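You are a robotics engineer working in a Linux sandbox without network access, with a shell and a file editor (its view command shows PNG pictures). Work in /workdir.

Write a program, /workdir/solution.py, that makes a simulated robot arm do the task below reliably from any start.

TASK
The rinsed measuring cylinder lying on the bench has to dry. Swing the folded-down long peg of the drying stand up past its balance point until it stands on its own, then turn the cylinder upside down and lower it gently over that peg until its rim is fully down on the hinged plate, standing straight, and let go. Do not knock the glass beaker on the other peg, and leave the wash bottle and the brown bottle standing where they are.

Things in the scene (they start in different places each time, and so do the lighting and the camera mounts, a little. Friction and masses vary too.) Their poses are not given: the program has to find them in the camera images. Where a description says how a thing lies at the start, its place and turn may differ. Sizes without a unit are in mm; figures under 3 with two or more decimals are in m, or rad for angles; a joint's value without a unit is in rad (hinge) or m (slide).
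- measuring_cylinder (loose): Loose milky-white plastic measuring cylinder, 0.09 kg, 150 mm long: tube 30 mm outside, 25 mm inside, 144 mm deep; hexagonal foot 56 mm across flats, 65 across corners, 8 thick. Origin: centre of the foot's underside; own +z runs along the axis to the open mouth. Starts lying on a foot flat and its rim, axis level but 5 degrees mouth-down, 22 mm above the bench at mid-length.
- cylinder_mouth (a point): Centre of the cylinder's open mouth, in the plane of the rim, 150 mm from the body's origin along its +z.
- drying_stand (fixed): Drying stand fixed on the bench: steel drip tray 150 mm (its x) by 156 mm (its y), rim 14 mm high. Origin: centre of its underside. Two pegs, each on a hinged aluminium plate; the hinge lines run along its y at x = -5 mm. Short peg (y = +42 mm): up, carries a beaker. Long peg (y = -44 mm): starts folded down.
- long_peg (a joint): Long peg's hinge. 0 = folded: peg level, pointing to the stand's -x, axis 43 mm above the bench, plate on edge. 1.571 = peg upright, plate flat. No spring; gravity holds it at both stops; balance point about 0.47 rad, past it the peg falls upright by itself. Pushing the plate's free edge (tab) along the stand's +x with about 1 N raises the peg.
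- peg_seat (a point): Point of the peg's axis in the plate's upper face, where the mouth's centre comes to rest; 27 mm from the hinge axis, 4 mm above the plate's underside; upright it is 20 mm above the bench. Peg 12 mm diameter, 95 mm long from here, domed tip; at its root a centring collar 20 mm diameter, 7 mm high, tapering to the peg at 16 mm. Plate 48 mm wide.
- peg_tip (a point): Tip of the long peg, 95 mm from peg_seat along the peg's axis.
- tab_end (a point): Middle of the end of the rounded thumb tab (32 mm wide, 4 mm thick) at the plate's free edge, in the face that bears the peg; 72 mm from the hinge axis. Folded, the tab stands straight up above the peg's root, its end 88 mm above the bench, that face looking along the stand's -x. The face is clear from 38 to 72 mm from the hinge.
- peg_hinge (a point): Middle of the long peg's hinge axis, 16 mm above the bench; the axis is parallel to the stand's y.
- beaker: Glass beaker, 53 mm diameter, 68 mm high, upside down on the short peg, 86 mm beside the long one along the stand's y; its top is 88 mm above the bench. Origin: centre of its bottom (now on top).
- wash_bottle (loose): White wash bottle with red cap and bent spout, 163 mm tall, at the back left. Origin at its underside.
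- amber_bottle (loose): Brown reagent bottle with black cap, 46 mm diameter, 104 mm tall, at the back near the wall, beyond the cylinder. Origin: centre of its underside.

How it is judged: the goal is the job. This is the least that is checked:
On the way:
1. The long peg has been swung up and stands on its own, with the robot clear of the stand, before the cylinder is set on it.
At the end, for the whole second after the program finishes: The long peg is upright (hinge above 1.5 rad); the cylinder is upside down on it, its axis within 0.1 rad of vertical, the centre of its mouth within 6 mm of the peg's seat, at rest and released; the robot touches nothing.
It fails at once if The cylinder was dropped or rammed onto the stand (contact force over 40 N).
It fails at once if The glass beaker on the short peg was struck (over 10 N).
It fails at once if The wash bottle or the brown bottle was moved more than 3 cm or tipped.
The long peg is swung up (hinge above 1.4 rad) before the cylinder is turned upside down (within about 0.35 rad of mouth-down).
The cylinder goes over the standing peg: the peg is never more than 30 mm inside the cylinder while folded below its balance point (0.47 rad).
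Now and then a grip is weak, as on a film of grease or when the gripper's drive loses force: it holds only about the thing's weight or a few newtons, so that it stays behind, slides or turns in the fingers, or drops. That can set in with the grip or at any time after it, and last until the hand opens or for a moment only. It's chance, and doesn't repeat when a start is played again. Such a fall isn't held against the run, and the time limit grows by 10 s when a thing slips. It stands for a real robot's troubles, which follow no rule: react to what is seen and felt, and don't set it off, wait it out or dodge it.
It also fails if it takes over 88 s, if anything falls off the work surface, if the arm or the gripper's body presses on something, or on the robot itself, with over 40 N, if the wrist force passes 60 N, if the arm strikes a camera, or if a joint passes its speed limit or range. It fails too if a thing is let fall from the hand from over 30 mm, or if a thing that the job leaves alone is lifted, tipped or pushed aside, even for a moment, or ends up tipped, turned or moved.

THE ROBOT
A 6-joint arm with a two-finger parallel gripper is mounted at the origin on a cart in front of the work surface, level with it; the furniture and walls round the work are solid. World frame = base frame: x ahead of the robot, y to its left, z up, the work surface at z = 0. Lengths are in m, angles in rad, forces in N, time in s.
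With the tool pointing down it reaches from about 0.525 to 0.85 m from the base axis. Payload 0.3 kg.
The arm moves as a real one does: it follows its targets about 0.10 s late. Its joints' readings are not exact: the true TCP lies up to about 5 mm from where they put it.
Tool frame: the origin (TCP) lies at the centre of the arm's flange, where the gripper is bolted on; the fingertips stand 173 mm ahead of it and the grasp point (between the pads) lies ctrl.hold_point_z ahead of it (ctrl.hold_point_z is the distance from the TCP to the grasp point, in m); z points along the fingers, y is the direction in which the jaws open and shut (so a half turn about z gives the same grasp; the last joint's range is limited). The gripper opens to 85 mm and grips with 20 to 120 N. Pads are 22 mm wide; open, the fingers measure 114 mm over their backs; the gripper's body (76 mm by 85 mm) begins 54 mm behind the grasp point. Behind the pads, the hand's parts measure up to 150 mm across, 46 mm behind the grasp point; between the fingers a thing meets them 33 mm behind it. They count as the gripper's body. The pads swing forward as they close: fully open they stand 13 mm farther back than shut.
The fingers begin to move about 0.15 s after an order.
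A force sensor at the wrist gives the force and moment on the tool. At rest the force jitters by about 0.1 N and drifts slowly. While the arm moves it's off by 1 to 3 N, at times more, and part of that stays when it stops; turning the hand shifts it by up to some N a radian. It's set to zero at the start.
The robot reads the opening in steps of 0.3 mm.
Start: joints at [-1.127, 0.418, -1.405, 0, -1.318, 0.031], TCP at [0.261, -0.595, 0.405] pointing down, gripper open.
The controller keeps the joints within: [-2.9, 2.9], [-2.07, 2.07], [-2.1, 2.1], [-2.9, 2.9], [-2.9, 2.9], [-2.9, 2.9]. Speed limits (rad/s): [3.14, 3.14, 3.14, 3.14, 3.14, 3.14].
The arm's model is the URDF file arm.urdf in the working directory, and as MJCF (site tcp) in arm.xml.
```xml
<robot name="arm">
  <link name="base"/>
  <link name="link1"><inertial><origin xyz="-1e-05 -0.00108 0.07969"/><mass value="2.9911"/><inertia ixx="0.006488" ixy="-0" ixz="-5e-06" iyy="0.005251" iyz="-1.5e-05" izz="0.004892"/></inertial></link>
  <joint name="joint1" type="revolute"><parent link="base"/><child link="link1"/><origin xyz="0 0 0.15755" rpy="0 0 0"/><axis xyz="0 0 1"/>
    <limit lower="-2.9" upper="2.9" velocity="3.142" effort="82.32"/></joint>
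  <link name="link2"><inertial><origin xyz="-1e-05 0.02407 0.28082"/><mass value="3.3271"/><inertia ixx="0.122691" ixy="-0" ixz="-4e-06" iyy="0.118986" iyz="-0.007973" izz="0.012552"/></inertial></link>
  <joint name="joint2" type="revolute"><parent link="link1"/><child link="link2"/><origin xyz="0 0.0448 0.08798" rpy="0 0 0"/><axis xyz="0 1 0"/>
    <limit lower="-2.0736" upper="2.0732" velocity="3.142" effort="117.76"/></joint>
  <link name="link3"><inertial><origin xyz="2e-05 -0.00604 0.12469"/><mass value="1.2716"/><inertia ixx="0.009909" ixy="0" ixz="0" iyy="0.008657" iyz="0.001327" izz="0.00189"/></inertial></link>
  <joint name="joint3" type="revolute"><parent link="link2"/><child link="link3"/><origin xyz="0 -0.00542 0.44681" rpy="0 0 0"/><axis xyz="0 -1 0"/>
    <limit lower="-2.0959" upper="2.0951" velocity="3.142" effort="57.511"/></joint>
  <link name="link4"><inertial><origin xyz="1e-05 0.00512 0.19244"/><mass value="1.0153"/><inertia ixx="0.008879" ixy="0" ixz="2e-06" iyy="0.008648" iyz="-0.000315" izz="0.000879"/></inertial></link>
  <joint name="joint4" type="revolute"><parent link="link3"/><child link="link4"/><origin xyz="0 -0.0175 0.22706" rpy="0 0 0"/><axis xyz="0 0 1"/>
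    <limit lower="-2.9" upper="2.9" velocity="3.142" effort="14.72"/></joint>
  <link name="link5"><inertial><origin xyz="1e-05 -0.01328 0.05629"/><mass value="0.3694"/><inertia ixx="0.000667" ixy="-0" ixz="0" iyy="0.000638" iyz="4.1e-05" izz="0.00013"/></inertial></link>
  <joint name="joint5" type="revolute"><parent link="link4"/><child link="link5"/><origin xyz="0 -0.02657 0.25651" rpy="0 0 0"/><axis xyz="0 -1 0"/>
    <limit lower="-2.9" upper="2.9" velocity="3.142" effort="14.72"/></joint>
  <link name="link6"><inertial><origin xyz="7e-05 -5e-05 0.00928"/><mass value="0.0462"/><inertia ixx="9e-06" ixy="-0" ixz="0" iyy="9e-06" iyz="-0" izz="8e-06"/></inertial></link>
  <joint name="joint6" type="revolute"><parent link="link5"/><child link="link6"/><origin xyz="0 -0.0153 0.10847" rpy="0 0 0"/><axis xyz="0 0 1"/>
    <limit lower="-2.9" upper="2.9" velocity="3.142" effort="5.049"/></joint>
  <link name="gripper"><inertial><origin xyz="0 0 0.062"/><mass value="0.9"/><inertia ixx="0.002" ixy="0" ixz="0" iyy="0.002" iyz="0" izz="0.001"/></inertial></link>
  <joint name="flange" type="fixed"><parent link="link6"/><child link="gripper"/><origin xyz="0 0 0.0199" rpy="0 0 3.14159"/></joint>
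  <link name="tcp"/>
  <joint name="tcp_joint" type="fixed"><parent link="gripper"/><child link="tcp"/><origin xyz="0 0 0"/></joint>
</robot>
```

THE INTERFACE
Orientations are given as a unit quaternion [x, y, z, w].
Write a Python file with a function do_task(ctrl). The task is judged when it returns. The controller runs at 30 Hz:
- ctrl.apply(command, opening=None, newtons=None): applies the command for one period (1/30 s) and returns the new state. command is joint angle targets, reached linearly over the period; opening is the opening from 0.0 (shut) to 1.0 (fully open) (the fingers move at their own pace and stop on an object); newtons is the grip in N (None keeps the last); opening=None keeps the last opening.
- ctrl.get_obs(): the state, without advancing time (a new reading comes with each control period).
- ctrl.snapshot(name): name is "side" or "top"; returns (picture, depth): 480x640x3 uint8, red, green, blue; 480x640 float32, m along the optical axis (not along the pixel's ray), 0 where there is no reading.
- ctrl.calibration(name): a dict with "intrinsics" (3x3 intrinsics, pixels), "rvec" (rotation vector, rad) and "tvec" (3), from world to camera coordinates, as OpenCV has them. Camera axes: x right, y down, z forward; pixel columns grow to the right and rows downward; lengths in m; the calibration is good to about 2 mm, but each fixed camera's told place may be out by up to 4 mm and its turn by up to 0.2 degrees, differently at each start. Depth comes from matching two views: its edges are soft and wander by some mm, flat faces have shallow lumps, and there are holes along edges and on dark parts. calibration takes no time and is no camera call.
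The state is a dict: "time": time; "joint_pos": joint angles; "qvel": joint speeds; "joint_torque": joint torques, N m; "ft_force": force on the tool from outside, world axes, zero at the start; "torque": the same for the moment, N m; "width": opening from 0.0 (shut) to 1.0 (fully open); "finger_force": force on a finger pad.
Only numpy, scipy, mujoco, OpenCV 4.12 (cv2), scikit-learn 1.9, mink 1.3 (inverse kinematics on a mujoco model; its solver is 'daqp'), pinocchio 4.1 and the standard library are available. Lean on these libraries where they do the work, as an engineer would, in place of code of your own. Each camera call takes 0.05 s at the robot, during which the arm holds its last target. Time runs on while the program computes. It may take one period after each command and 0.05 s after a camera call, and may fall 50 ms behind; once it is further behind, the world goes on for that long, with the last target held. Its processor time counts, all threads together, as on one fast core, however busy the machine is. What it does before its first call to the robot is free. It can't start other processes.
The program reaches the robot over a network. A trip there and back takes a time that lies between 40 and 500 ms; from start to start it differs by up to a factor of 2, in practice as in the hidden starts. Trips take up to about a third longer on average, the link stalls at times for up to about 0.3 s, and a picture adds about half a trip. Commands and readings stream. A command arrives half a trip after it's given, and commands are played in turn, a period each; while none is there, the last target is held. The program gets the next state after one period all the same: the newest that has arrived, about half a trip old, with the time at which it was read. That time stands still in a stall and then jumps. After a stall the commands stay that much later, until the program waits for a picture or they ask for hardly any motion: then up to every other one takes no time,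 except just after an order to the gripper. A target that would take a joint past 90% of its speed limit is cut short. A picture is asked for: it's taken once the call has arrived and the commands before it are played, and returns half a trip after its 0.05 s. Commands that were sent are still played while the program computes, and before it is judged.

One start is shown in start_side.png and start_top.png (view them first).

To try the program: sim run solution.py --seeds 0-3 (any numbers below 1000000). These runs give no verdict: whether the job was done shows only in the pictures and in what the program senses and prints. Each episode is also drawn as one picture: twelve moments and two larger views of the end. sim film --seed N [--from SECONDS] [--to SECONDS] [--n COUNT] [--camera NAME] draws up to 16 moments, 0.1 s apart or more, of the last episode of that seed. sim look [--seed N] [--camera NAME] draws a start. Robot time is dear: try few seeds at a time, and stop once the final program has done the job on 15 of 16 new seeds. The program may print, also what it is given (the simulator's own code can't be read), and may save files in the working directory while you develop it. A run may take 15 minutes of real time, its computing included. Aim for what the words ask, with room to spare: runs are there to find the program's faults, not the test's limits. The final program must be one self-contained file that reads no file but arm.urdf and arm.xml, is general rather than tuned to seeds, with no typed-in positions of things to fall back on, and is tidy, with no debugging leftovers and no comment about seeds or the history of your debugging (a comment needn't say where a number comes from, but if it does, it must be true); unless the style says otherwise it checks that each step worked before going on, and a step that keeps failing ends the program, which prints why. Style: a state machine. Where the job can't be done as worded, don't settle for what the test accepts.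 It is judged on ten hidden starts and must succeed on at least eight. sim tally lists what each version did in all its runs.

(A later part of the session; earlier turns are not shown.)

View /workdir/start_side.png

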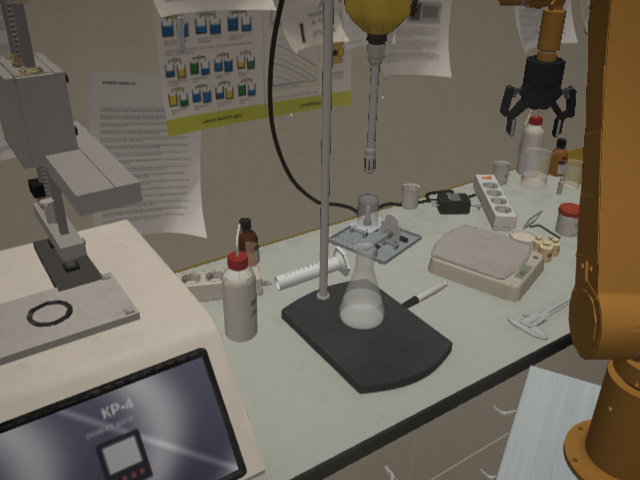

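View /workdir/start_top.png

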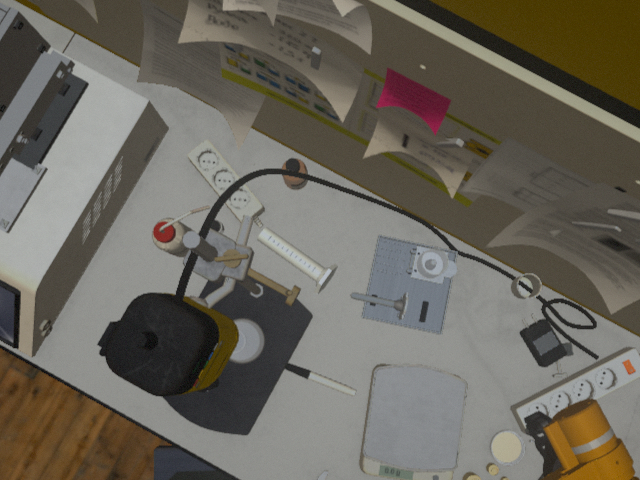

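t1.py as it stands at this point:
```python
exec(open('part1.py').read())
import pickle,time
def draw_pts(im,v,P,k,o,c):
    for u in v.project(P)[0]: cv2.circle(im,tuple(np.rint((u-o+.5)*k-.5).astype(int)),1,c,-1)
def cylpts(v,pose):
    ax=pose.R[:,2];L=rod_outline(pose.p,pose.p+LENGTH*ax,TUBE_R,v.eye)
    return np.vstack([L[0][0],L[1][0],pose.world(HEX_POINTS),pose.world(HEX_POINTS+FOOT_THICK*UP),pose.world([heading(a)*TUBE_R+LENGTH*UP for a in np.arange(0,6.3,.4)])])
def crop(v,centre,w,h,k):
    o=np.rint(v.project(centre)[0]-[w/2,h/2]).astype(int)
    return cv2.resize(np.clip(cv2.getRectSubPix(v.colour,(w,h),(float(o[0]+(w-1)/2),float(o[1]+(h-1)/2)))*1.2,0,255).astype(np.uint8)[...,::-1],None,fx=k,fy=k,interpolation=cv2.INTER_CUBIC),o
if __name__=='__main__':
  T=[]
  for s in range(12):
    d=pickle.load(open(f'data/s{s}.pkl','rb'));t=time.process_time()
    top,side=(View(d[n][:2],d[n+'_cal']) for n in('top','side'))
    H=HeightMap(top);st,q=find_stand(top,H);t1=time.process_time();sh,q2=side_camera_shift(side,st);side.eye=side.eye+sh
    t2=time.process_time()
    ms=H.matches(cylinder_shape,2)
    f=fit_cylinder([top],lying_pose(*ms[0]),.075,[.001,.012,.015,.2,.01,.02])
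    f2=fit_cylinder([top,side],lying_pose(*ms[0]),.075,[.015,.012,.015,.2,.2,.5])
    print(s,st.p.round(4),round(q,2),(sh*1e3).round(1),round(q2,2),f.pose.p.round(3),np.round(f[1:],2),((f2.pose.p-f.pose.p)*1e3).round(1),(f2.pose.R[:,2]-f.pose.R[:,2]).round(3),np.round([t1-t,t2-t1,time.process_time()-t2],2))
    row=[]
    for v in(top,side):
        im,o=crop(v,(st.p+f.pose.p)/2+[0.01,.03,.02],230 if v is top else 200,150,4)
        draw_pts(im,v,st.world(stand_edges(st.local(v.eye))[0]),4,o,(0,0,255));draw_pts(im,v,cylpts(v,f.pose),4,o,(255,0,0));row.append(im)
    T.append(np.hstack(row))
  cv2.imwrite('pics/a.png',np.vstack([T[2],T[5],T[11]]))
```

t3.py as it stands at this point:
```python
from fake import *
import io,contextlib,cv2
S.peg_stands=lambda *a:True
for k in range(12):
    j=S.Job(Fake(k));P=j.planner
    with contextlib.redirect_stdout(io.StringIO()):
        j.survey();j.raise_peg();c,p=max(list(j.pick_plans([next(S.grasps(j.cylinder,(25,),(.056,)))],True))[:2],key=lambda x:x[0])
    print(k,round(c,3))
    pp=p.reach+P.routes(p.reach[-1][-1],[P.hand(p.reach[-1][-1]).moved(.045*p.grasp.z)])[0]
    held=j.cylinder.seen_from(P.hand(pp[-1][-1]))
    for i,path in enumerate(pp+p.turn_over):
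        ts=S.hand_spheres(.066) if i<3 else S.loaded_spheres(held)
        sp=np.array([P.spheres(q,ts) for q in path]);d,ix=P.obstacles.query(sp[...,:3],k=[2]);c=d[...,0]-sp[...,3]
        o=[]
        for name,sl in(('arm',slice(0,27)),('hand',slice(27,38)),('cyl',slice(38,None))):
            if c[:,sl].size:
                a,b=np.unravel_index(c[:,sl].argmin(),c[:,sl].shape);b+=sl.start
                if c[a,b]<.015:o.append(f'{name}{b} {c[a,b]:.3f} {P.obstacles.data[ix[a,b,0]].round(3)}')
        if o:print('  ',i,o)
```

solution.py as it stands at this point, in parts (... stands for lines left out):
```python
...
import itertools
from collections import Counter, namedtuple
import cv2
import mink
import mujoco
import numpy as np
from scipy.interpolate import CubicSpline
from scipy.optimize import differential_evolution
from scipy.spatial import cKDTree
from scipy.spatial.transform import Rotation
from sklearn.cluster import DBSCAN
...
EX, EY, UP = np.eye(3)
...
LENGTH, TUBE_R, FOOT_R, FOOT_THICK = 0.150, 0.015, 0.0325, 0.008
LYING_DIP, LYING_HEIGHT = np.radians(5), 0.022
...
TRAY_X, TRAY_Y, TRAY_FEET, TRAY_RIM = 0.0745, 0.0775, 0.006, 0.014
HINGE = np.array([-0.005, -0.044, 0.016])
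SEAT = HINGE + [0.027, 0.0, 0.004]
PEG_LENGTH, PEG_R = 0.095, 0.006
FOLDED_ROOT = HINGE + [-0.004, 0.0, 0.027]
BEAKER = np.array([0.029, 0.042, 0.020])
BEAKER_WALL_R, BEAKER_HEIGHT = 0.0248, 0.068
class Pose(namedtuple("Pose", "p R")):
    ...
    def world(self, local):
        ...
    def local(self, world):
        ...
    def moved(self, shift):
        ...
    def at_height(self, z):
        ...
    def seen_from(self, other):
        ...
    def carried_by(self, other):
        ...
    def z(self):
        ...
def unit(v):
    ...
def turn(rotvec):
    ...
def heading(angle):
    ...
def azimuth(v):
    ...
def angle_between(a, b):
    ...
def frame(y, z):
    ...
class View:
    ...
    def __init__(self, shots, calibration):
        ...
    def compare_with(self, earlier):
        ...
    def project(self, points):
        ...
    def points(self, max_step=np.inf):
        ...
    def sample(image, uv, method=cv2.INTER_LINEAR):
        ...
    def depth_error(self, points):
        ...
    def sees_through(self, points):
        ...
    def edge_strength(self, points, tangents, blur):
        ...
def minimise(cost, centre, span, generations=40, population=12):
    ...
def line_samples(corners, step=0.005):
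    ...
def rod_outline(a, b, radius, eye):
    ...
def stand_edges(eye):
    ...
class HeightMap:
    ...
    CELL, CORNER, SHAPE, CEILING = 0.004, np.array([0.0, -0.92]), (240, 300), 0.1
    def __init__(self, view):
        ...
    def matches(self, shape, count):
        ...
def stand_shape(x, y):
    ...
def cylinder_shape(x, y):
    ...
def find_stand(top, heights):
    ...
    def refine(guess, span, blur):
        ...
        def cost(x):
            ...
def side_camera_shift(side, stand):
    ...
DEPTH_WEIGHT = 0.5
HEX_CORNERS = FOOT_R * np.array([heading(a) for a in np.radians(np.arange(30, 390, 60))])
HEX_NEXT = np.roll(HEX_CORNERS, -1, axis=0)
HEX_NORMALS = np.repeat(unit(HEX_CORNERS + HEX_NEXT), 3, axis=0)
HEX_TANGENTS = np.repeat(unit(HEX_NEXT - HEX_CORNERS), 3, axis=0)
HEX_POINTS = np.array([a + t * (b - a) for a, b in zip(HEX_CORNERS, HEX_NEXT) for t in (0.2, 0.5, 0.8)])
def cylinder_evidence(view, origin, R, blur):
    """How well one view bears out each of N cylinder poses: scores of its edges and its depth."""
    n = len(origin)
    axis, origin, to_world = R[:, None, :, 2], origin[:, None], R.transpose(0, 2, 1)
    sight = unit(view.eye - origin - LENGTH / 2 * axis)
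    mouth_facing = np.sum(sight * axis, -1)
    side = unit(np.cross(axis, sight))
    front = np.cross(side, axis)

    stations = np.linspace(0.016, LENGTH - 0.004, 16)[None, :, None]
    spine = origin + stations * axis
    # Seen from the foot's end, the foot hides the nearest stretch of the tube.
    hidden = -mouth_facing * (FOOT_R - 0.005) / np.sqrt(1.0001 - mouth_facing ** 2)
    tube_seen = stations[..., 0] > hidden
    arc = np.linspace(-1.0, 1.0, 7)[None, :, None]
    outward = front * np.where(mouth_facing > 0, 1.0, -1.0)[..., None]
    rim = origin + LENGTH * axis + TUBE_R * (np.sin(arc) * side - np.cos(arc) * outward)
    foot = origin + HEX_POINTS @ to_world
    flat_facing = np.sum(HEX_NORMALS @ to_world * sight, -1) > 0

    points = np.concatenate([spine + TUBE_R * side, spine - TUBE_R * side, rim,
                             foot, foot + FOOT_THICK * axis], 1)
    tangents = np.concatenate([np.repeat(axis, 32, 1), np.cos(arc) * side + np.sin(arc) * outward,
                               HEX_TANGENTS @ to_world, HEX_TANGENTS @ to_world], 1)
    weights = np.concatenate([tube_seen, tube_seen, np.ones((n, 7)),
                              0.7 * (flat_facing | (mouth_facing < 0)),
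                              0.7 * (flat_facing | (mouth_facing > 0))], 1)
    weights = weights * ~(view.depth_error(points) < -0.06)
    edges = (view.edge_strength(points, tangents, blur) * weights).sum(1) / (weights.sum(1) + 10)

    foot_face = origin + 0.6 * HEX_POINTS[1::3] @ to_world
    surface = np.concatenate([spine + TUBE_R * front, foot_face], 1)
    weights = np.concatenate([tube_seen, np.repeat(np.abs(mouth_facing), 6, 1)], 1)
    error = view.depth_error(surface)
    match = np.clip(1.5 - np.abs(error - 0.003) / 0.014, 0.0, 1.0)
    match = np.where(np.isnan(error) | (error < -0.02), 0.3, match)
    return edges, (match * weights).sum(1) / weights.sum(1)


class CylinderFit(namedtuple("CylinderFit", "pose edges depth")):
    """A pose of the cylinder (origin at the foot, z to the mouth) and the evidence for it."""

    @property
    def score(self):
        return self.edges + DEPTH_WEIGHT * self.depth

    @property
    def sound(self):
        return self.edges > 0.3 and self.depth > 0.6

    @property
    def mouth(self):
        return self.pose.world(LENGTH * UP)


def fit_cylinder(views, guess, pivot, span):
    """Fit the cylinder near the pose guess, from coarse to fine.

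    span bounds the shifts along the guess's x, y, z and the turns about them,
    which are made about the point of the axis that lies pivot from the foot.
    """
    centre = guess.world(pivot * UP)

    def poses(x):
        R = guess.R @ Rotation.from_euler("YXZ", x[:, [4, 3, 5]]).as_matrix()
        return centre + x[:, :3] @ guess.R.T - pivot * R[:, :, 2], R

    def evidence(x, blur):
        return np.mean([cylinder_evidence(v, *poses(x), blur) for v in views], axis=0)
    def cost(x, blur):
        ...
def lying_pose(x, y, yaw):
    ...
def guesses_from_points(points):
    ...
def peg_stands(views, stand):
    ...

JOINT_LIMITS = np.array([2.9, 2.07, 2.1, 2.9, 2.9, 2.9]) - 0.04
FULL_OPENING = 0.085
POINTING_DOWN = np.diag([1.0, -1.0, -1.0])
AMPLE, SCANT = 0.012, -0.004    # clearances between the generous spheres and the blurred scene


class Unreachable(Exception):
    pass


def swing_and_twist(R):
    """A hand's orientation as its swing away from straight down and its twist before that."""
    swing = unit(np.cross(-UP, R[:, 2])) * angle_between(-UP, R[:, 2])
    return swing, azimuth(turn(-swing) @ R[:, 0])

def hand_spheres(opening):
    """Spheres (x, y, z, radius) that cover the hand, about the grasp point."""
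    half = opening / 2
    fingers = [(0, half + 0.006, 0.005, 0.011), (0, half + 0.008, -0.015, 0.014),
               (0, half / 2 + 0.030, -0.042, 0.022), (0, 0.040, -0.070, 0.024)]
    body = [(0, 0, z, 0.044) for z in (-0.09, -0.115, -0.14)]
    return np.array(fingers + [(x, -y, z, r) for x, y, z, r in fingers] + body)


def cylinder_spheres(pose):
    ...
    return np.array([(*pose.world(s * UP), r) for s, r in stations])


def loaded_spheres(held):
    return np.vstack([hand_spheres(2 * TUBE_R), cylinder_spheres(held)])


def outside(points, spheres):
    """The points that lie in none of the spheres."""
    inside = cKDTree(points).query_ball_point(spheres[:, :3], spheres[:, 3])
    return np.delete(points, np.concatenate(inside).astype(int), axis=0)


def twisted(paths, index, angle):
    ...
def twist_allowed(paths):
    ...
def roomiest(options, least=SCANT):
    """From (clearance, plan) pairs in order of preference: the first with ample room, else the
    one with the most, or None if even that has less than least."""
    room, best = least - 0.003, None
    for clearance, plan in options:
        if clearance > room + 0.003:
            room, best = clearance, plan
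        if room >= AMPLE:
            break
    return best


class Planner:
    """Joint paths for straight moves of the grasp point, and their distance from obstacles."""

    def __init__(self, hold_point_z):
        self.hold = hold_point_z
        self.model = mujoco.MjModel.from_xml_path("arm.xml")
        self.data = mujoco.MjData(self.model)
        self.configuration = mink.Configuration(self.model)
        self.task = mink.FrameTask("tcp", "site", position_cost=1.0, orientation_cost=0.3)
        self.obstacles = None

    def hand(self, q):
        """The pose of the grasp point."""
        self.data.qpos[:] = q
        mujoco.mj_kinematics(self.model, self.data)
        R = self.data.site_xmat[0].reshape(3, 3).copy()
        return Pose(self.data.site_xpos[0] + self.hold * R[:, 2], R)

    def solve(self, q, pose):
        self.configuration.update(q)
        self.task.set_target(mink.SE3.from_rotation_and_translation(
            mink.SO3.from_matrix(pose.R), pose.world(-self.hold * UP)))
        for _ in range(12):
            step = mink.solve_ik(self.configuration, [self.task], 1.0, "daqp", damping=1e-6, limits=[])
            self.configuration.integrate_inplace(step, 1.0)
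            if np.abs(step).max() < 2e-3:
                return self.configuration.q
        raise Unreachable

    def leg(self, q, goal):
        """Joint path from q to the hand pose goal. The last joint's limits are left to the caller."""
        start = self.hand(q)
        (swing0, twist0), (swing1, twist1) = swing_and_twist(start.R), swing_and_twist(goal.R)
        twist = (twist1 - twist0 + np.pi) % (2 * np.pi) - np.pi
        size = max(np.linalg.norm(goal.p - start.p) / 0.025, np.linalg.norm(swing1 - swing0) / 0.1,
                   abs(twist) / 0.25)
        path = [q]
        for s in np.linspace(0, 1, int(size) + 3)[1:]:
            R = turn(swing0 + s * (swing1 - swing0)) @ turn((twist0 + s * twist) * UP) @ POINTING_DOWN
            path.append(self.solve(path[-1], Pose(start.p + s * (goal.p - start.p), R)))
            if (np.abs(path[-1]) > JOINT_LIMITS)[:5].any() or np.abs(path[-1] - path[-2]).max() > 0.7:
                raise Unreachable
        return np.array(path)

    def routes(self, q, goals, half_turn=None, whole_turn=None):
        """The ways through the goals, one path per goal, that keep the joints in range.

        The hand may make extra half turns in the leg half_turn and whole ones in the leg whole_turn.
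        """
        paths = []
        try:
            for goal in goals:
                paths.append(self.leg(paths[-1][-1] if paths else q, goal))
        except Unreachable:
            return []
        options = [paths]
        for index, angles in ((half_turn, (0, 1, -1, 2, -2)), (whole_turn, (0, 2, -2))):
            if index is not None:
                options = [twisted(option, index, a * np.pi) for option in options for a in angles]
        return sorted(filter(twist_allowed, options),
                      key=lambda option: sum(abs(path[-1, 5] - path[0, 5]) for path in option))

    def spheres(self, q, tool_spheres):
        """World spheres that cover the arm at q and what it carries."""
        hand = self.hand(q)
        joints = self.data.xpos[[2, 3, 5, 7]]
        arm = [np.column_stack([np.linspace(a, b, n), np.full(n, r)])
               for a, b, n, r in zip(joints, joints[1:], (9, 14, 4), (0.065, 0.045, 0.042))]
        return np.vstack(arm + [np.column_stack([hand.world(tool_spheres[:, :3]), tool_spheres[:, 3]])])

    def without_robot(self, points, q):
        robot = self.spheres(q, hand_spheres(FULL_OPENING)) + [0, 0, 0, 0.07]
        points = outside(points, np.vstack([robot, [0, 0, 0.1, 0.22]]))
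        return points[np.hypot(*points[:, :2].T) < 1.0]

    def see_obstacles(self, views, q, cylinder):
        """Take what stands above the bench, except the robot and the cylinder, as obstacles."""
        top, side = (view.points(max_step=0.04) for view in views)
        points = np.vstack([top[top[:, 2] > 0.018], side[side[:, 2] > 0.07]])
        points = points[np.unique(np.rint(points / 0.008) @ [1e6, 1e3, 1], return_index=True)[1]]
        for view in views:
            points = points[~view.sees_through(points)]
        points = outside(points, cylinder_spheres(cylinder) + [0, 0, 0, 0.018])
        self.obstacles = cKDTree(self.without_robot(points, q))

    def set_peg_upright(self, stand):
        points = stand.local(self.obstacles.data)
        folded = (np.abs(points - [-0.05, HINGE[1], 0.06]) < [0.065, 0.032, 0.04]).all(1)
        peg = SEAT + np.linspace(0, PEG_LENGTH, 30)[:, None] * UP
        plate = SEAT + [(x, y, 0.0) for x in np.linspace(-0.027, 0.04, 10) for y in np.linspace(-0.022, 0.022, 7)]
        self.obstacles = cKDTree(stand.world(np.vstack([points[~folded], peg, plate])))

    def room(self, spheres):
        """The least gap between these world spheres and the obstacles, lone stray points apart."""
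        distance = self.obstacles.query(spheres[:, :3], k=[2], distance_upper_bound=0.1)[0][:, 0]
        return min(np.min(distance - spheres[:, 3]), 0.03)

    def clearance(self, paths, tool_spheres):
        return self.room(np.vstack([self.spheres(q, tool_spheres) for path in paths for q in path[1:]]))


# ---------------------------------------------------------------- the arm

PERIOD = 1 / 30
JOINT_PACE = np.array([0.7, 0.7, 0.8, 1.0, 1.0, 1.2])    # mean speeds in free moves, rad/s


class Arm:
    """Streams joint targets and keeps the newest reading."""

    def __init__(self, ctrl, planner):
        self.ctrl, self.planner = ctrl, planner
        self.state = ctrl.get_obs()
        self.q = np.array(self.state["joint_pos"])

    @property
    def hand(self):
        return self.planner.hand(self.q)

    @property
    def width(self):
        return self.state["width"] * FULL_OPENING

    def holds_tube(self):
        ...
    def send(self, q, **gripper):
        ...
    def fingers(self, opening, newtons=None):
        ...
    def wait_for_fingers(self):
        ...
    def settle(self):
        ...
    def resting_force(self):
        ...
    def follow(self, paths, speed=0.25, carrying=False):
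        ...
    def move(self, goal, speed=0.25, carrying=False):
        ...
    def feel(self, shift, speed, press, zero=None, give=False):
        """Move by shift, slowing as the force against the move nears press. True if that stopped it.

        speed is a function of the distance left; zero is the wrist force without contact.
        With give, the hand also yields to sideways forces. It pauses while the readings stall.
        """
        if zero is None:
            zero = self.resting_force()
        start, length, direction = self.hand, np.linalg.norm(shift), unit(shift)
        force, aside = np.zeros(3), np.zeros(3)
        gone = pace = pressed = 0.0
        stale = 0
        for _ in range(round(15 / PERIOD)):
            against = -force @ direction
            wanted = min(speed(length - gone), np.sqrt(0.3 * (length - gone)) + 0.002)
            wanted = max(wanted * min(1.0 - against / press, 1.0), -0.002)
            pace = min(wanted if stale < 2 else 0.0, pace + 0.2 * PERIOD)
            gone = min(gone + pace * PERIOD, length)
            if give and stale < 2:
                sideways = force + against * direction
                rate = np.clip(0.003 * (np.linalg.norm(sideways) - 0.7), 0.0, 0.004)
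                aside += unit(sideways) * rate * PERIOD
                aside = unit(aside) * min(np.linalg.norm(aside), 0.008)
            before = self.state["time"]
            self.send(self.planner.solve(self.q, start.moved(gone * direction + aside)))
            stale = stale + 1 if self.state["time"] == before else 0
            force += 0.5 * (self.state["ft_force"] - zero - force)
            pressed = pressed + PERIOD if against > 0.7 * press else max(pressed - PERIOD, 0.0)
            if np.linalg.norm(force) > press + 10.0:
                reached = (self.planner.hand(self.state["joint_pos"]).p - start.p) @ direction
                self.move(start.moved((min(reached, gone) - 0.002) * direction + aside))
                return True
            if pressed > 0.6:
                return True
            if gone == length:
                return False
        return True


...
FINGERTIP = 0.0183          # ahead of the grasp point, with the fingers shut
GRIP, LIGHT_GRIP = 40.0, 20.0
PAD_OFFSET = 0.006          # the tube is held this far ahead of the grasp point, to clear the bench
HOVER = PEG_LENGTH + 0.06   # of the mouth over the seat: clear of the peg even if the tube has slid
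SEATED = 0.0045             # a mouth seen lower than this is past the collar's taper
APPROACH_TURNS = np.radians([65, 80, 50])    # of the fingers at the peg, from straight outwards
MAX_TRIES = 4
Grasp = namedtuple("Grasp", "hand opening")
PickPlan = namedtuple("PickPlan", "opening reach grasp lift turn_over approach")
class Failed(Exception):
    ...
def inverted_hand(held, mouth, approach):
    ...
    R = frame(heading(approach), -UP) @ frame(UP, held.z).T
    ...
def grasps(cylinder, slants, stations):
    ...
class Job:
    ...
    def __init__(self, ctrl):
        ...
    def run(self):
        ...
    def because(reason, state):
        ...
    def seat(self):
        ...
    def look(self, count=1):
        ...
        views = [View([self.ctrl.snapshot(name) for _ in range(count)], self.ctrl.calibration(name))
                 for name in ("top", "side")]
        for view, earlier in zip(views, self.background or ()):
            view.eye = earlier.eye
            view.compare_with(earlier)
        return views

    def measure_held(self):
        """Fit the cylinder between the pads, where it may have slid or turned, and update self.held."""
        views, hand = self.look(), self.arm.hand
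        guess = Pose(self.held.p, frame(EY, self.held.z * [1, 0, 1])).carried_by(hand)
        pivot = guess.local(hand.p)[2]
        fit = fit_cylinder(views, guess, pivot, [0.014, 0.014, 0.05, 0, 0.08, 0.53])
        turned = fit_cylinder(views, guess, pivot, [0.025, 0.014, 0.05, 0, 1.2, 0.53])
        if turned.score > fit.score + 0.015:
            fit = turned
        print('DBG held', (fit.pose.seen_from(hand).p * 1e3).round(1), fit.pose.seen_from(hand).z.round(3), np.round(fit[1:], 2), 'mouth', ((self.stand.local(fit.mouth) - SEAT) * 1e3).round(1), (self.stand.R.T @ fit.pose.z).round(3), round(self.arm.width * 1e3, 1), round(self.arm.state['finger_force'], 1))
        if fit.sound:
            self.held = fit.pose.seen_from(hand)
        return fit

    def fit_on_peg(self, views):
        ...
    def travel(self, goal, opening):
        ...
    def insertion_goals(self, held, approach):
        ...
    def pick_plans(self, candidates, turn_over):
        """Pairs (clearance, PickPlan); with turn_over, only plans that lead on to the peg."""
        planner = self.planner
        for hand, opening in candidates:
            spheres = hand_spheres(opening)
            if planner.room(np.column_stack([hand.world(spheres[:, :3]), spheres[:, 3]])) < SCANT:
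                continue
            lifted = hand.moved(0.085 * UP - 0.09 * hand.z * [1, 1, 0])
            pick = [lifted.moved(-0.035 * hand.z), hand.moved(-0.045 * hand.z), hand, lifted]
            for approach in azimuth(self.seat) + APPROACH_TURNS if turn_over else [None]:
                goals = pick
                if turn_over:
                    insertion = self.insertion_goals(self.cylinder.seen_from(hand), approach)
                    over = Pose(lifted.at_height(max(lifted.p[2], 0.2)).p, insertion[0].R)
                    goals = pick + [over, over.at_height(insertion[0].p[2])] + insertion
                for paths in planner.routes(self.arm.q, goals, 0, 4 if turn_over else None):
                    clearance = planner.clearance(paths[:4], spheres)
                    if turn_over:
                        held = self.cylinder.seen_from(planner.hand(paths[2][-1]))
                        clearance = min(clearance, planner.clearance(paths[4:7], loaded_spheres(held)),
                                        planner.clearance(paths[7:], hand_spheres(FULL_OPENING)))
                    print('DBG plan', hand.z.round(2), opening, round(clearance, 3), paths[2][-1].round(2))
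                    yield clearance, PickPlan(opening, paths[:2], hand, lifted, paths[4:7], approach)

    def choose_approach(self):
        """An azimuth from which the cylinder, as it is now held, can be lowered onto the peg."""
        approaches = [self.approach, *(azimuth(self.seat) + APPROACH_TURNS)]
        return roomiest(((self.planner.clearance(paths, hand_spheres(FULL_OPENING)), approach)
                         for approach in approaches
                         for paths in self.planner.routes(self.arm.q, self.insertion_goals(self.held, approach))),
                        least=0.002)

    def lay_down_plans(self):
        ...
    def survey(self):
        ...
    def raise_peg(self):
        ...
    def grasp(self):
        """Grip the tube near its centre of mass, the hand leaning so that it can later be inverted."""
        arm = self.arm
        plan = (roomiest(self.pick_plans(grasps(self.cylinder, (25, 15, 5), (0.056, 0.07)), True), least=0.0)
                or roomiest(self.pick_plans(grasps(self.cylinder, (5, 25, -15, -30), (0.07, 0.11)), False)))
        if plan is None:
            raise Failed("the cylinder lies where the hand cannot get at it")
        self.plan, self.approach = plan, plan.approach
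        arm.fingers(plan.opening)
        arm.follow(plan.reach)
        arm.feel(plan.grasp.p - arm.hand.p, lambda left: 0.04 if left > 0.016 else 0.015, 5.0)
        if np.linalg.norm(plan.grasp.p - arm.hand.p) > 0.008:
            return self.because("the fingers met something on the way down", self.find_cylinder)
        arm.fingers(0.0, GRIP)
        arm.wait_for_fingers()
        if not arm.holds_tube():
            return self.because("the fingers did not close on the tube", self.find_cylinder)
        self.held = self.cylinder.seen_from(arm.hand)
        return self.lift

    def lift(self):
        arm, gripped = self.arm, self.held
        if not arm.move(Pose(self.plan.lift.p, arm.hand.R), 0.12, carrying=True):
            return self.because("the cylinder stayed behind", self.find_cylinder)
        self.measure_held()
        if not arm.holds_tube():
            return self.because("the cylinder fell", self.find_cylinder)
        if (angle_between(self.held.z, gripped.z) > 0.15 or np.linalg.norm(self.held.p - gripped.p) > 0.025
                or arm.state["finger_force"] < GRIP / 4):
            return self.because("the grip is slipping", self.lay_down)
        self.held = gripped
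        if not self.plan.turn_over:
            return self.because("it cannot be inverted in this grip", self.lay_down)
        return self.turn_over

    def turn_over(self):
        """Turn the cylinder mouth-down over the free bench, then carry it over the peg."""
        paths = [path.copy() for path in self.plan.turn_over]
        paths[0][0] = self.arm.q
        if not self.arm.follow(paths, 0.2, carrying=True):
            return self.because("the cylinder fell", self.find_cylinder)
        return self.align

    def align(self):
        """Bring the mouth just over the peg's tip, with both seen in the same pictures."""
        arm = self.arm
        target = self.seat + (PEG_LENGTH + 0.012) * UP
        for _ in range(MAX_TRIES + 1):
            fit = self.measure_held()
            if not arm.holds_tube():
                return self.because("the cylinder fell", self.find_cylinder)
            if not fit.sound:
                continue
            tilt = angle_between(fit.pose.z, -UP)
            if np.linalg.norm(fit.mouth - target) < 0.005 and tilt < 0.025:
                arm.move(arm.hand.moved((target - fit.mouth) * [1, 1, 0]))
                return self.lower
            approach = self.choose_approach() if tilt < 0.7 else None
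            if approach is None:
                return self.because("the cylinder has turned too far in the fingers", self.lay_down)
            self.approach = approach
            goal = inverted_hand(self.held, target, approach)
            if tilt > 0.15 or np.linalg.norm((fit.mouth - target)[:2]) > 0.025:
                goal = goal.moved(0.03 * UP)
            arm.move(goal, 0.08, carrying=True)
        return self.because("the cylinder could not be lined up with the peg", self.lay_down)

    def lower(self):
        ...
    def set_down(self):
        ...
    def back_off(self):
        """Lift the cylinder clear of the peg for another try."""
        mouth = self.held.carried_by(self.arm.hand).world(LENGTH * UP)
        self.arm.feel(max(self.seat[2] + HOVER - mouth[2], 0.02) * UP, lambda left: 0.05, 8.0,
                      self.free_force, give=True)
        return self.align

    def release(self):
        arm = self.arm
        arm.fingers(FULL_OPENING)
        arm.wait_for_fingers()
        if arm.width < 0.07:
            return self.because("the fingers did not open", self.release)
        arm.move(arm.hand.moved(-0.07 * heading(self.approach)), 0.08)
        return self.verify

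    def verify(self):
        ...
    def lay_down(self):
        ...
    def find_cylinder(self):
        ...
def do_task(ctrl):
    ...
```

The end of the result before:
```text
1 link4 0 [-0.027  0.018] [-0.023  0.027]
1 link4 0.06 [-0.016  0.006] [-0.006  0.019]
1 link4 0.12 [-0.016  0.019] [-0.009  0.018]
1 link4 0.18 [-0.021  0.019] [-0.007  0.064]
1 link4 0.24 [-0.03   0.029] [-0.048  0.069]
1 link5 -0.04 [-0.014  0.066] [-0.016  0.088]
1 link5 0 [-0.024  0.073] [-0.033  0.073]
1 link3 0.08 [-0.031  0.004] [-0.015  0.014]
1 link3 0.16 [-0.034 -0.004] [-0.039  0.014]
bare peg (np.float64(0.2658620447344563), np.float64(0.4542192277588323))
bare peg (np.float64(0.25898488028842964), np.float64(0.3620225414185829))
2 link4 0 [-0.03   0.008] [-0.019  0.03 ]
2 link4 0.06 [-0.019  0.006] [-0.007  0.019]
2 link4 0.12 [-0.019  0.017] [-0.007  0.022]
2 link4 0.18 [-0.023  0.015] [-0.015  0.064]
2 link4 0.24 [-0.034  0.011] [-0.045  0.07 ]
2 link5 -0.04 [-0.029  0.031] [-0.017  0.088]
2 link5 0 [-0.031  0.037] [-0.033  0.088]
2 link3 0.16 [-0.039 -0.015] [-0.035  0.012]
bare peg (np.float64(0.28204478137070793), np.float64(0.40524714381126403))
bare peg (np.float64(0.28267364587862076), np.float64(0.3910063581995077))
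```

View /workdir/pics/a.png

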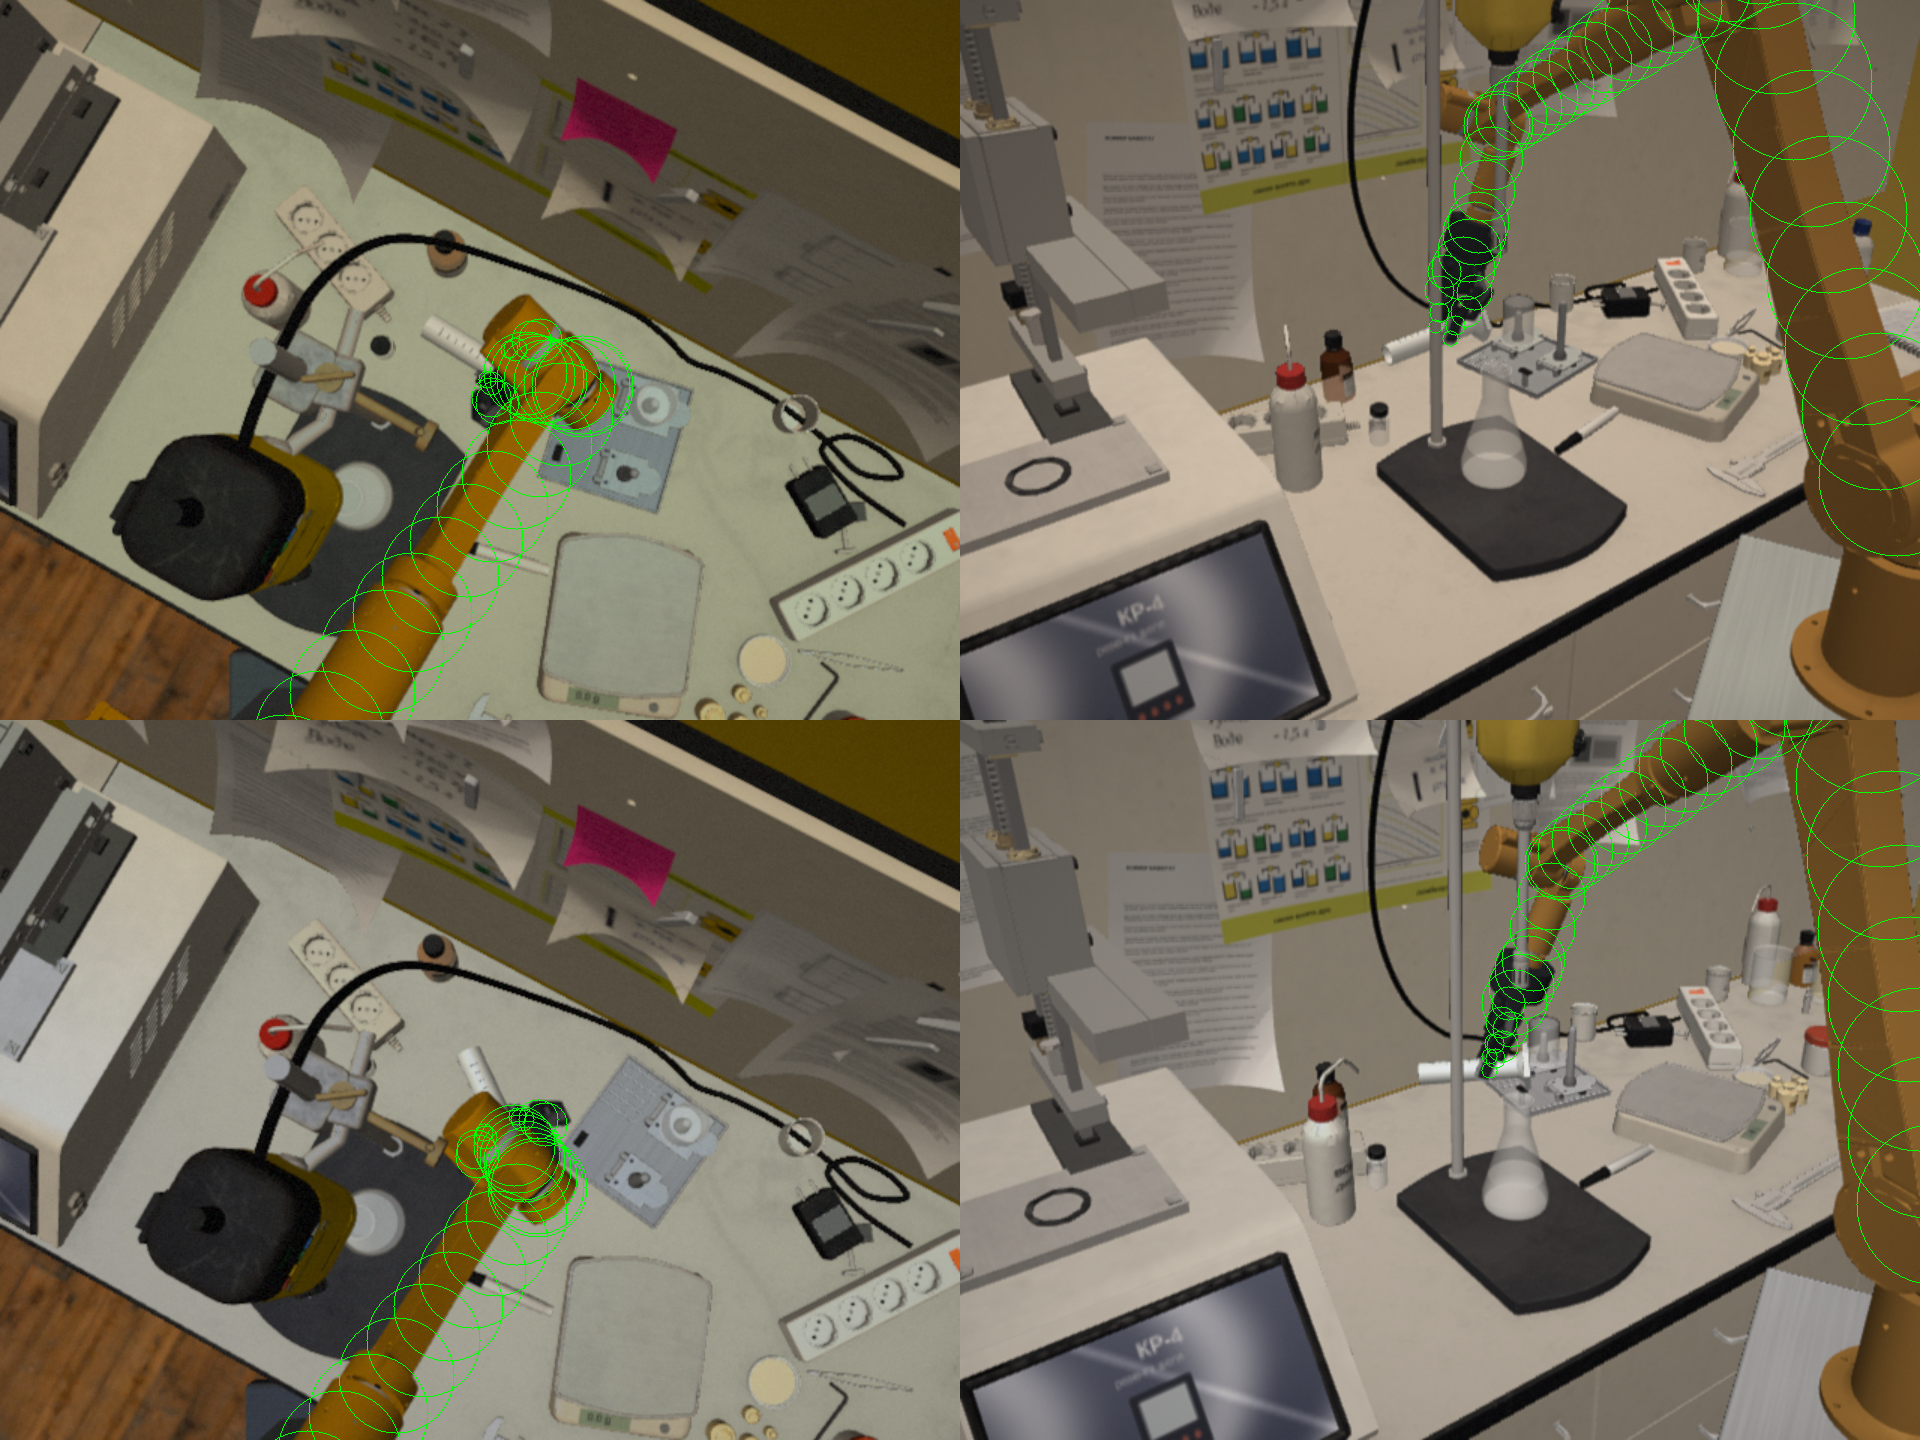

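```bash
cd /workdir; python - <<'E'
s=open('part2.py').read()
def rep(a,b):
    global s
    assert s.count(a)==1,a
    s=s.replace(a,b)
rep("""        joints = self.data.xpos[[2, 3, 5, 7]]
        arm = [np.column_stack([np.linspace(a, b, n), np.full(n, r)])
               for a, b, n, r in zip(joints, joints[1:], (9, 14, 4), (0.065, 0.045, 0.042))]
        return np.vstack(arm + [np.column_stack([hand.world(tool_spheres[:, :3]), tool_spheres[:, 3]])])
""","""        links = [placed(spheres, Pose(self.data.body(name).xpos, self.data.body(name).xmat.reshape(3, 3)))
                 for name, spheres in LINK_SPHERES.items()]
        return np.vstack(links + [placed(tool_spheres, hand)])
""")
rep("""

class Unreachable(""","""
# Spheres (x, y, z, radius) that cover the links, each in its own frame.
LINK_SPHERES = {
    "link2": np.linspace((0, 0.02, 0, 0.07), (0, 0.02, 0.45, 0.07), 9),
    "link3": np.linspace((0, -0.012, 0, 0.055), (0, -0.015, 0.22, 0.045), 7),
    "link4": np.vstack([np.linspace((0, 0.004, 0.02, 0.036), (0, 0.006, 0.2, 0.032), 7),
                        np.linspace((0, -0.035, 0.2565, 0.042), (0, 0.048, 0.2565, 0.042), 3),
                        (0, 0.045, 0.21, 0.028)]),
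    "link5": np.linspace((0, -0.015, 0.04, 0.036), (0, -0.015, 0.11, 0.036), 3),
}


class Unreachable(""")
rep("(0, half / 2 + 0.030, -0.042, 0.022), (0, 0.040, -0.070, 0.024)]","(0, 0.044 + 0.2 * half, -0.046, 0.023), (0, 0.040, -0.070, 0.024)]")
rep("""def outside(""","""def placed(spheres, pose):
    return np.column_stack([pose.world(spheres[:, :3]), spheres[:, 3]])


def outside(""")
rep("planner.room(np.column_stack([hand.world(spheres[:, :3]), spheres[:, 3]]))","planner.room(placed(spheres, hand))")
rep("""    @property
    def width(self):""","""    @property
    def sensed_hand(self):
        return self.planner.hand(self.state["joint_pos"])

    @property
    def width(self):""")
rep('(self.planner.hand(self.state["joint_pos"]).p - start.p)','(self.sensed_hand.p - start.p)')
rep("""            if give and stale < 2:
                sideways = force + against * direction
                rate = np.clip(0.003 * (np.linalg.norm(sideways) - 0.7), 0.0, 0.004)
                aside += unit(sideways) * rate * PERIOD
                aside = unit(aside) * min(np.linalg.norm(aside), 0.008)
""","""            sideways = force + against * direction if give else np.zeros(3)
            if stale < 2:
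                aside += unit(sideways) * np.clip(0.004 * (np.linalg.norm(sideways) - 0.8), 0.0, 0.007) * PERIOD
                aside = unit(aside) * min(np.linalg.norm(aside), 0.01)
""")
rep("""            pressed = pressed + PERIOD if against > 0.7 * press else max(pressed - PERIOD, 0.0)
""","""            if against < 0.6 * press:
                pressed = max(pressed - PERIOD, 0.0)
            else:
                # On a slope there is more time, for the hand to yield and slide on.
                pressed += PERIOD * (0.25 if np.linalg.norm(sideways) > 0.4 * against else 1.0)
""")
rep("if pressed > 0.6:","if pressed > 0.5:")
a=s.index("    def measure_held");b=s.index("        print('DBG held'")
s=s[:a]+'''    @property
    def mouth(self):
        """Where the mouth of the held cylinder is expected, from the seat."""
        return self.held.carried_by(self.arm.hand).world(LENGTH * UP) - self.seat

    def measure_held(self, skew=0.0):
        """Fit the cylinder between the pads, where it may have slid or turned, and update self.held.

        skew is how far its angle to the pads' faces may change, if the cameras can see that.
        """
        views, hand = self.look(), self.arm.sensed_hand
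        guess = Pose(self.held.p, frame(EY, self.held.z)).carried_by(hand)
        pivot = guess.local(hand.p)[2]
        fit = fit_cylinder(views, guess, pivot, [0.014, 0.014, 0.05, skew, 0.08, 0.53])
        turned = fit_cylinder(views, guess, pivot, [0.025, 0.014, 0.05, skew, 1.2, 0.53])
        if turned.score > fit.score + 0.015:
            fit = turned
'''+s[b:]
rep("""        self.measure_held()
        if not arm.holds_tube():
            return self.because("the cylinder fell", self.find_cylinder)
        if (angle""","""        self.measure_held(skew=0.08)
        if not arm.holds_tube():
            return self.because("the cylinder fell", self.find_cylinder)
        if (angle""")
rep("""        self.held = gripped
""","")
a=s.index("        return self.align\n\n    def align");b=s.index("    def release")
s=s[:a]+'''        return self.sight

    def sight(self):
        """Measure the grip with the wrist rolled: upright, the foot hides the tube from the top camera."""
        arm = self.arm
        hand, eye = arm.hand, self.background[0].eye
        axis = self.held.carried_by(hand).z
        for roll in sorted((0.5, -0.5), key=lambda a: -(turn(a * hand.z) @ axis) @ (eye - hand.p)):
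            routes = self.planner.routes(arm.q, [Pose(hand.p, turn(roll * hand.z) @ hand.R)])
            if routes:
                arm.follow(routes[0], carrying=True)
                break
        fit = self.measure_held(skew=0.08)
        if not arm.holds_tube():
            return self.because("the cylinder fell", self.find_cylinder)
        if not fit.sound:
            arm.move(hand)
            return self.because("the cylinder was not made out", self.sight)
        return self.align

    def align(self):
        """Bring the mouth just over the peg's tip, with both seen in the same pictures."""
        arm = self.arm
        target = (PEG_LENGTH + 0.012) * UP
        for _ in range(MAX_TRIES):
            approach = self.choose_approach()
            if approach is None:
                return self.because("the cylinder has turned too far in the fingers", self.lay_down)
            self.approach = approach
            goal = inverted_hand(self.held, self.seat + target, approach)
            if self.mouth[2] < target[2] + 0.03 and np.linalg.norm(self.mouth[:2]) > 0.01:
                arm.move(arm.hand.moved((target[2] + 0.03 - self.mouth[2]) * UP), 0.08, carrying=True)
            arm.move(goal, 0.08, carrying=True)
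            fit = self.measure_held()
            if not arm.holds_tube():
                return self.because("the cylinder fell", self.find_cylinder)
            if fit.sound and np.linalg.norm(self.mouth - target) < 0.006 and angle_between(fit.pose.z, -UP) < 0.03:
                arm.move(arm.hand.moved(-self.mouth * [1, 1, 0]))
                return self.lower
            if fit.sound and self.mouth[2] < PEG_LENGTH - 0.01 and np.linalg.norm(self.mouth[:2]) < 0.008:
                return self.because("the cylinder has slid down over the peg", self.lower)
        return self.because("the cylinder could not be lined up with the peg", self.lay_down)

    def lower(self):
        """Slide the cylinder down the peg until its mouth is just over the collar."""
        arm = self.arm
        self.free_force = arm.resting_force()
        blocked = arm.feel((0.024 - self.mouth[2]) * UP, lambda left: 0.012 if left > 0.062 else 0.02,
                           5.0, self.free_force, give=True)
        if blocked and self.measure_held().sound and self.mouth[2] > 0.03:
            return self.because("the rim caught on the peg", self.back_off)
        return self.set_down

    def set_down(self):
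        """Centre the mouth on the collar and lower it until the plate bears it."""
        arm = self.arm
        fit = self.measure_held()
        if not arm.holds_tube():
            return self.because("the cylinder left the fingers", self.find_cylinder)
        if not fit.sound or np.linalg.norm(self.mouth[:2]) > 0.012:
            return self.because("the cylinder is not on the peg", self.back_off)
        if self.mouth[2] > 0.016:
            arm.move(arm.hand.moved(-self.mouth * [1, 1, 0]), 0.03)
        borne = arm.feel(-(max(self.mouth[2], 0.0) + 0.008) * UP, lambda left: 0.008 if left > 0.014 else 0.004,
                         5.0, self.free_force, give=True)
        fit = self.measure_held()
        if fit.mouth[2] - self.seat[2] > (SEATED if borne else SEATED / 2):
            return self.because("the rim is not yet on the plate", self.set_down)
        return self.release

    def back_off(self):
        """Lift the cylinder clear of the peg for another try."""
        self.arm.feel(max(HOVER - self.mouth[2], 0.02) * UP, lambda left: 0.05, 8.0, self.free_force, give=True)
        return self.sight

'''+s[b:]
rep("        approaches = [self.approach,","        if not -0.15 < self.held.z[2] < 0.75:\n            return None\n        approaches = [self.approach,")
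rep("""                    print('DBG plan', hand.z.round(2), opening, round(clearance, 3), paths[2][-1].round(2))
""","")
rep("        self.plan, self.approach = plan, plan.approach\n","        self.plan, self.approach = plan, plan.approach\n        print('DBG plan', plan.opening, plan.grasp.z.round(2), self.cylinder.local(plan.grasp.p).round(3), plan.approach)\n")
open('part2.py','w').write(s)
s=open('part1.py').read()
rep("self.edges > 0.3 and self.depth > 0.6","self.edges > 0.33 and self.depth > 0.52")
open('part1.py','w').write(s)
E
cat part1.py part2.py > solution.py; sed -i 's/slice(0,27)/slice(0,30)/; s/slice(27,38)/slice(30,41)/; s/slice(38,None)/slice(41,None)/' t3.py
cat >> t3.py <<'E'
    if k in(2,9,11):
        from t1 import crop,draw_pts
        v=j.background[0];im,o=crop(v,np.array([.57,-.24,0]),130,130,5);D=P.obstacles.data;draw_pts(im,v,D[D[:,2]<.1],5,o,(0,0,255));globals().setdefault('T',[]).append(im)
cv2.imwrite('pics/a.png',np.hstack(T))
E
OMP_NUM_THREADS=1 python t3.py
```

View /workdir/pics/a.png

```text
0 0.021
1 0.03
2 0.012
   2 ['hand35 0.012 [ 0.551 -0.22   0.022]']
3 0.023
4 0.03
5 0.009
   1 ['hand36 0.010 [ 0.692 -0.335  0.155]']
   2 ['arm14 0.013 [ 0.444 -0.154  0.491]']
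   3 ['hand36 0.013 [ 0.692 -0.335  0.155]']
6 0.025
7 0.026
8 0.019
9 0.001
   2 ['arm15 0.013 [ 0.454 -0.154  0.476]', 'hand31 0.001 [ 0.57  -0.212  0.032]']
   3 ['cyl48 0.006 [ 0.562 -0.184  0.135]']
10 0.03
11 -0.004
   2 ['hand34 -0.004 [ 0.552 -0.21   0.025]']
   3 ['cyl41 0.014 [ 0.536 -0.185  0.217]']
```

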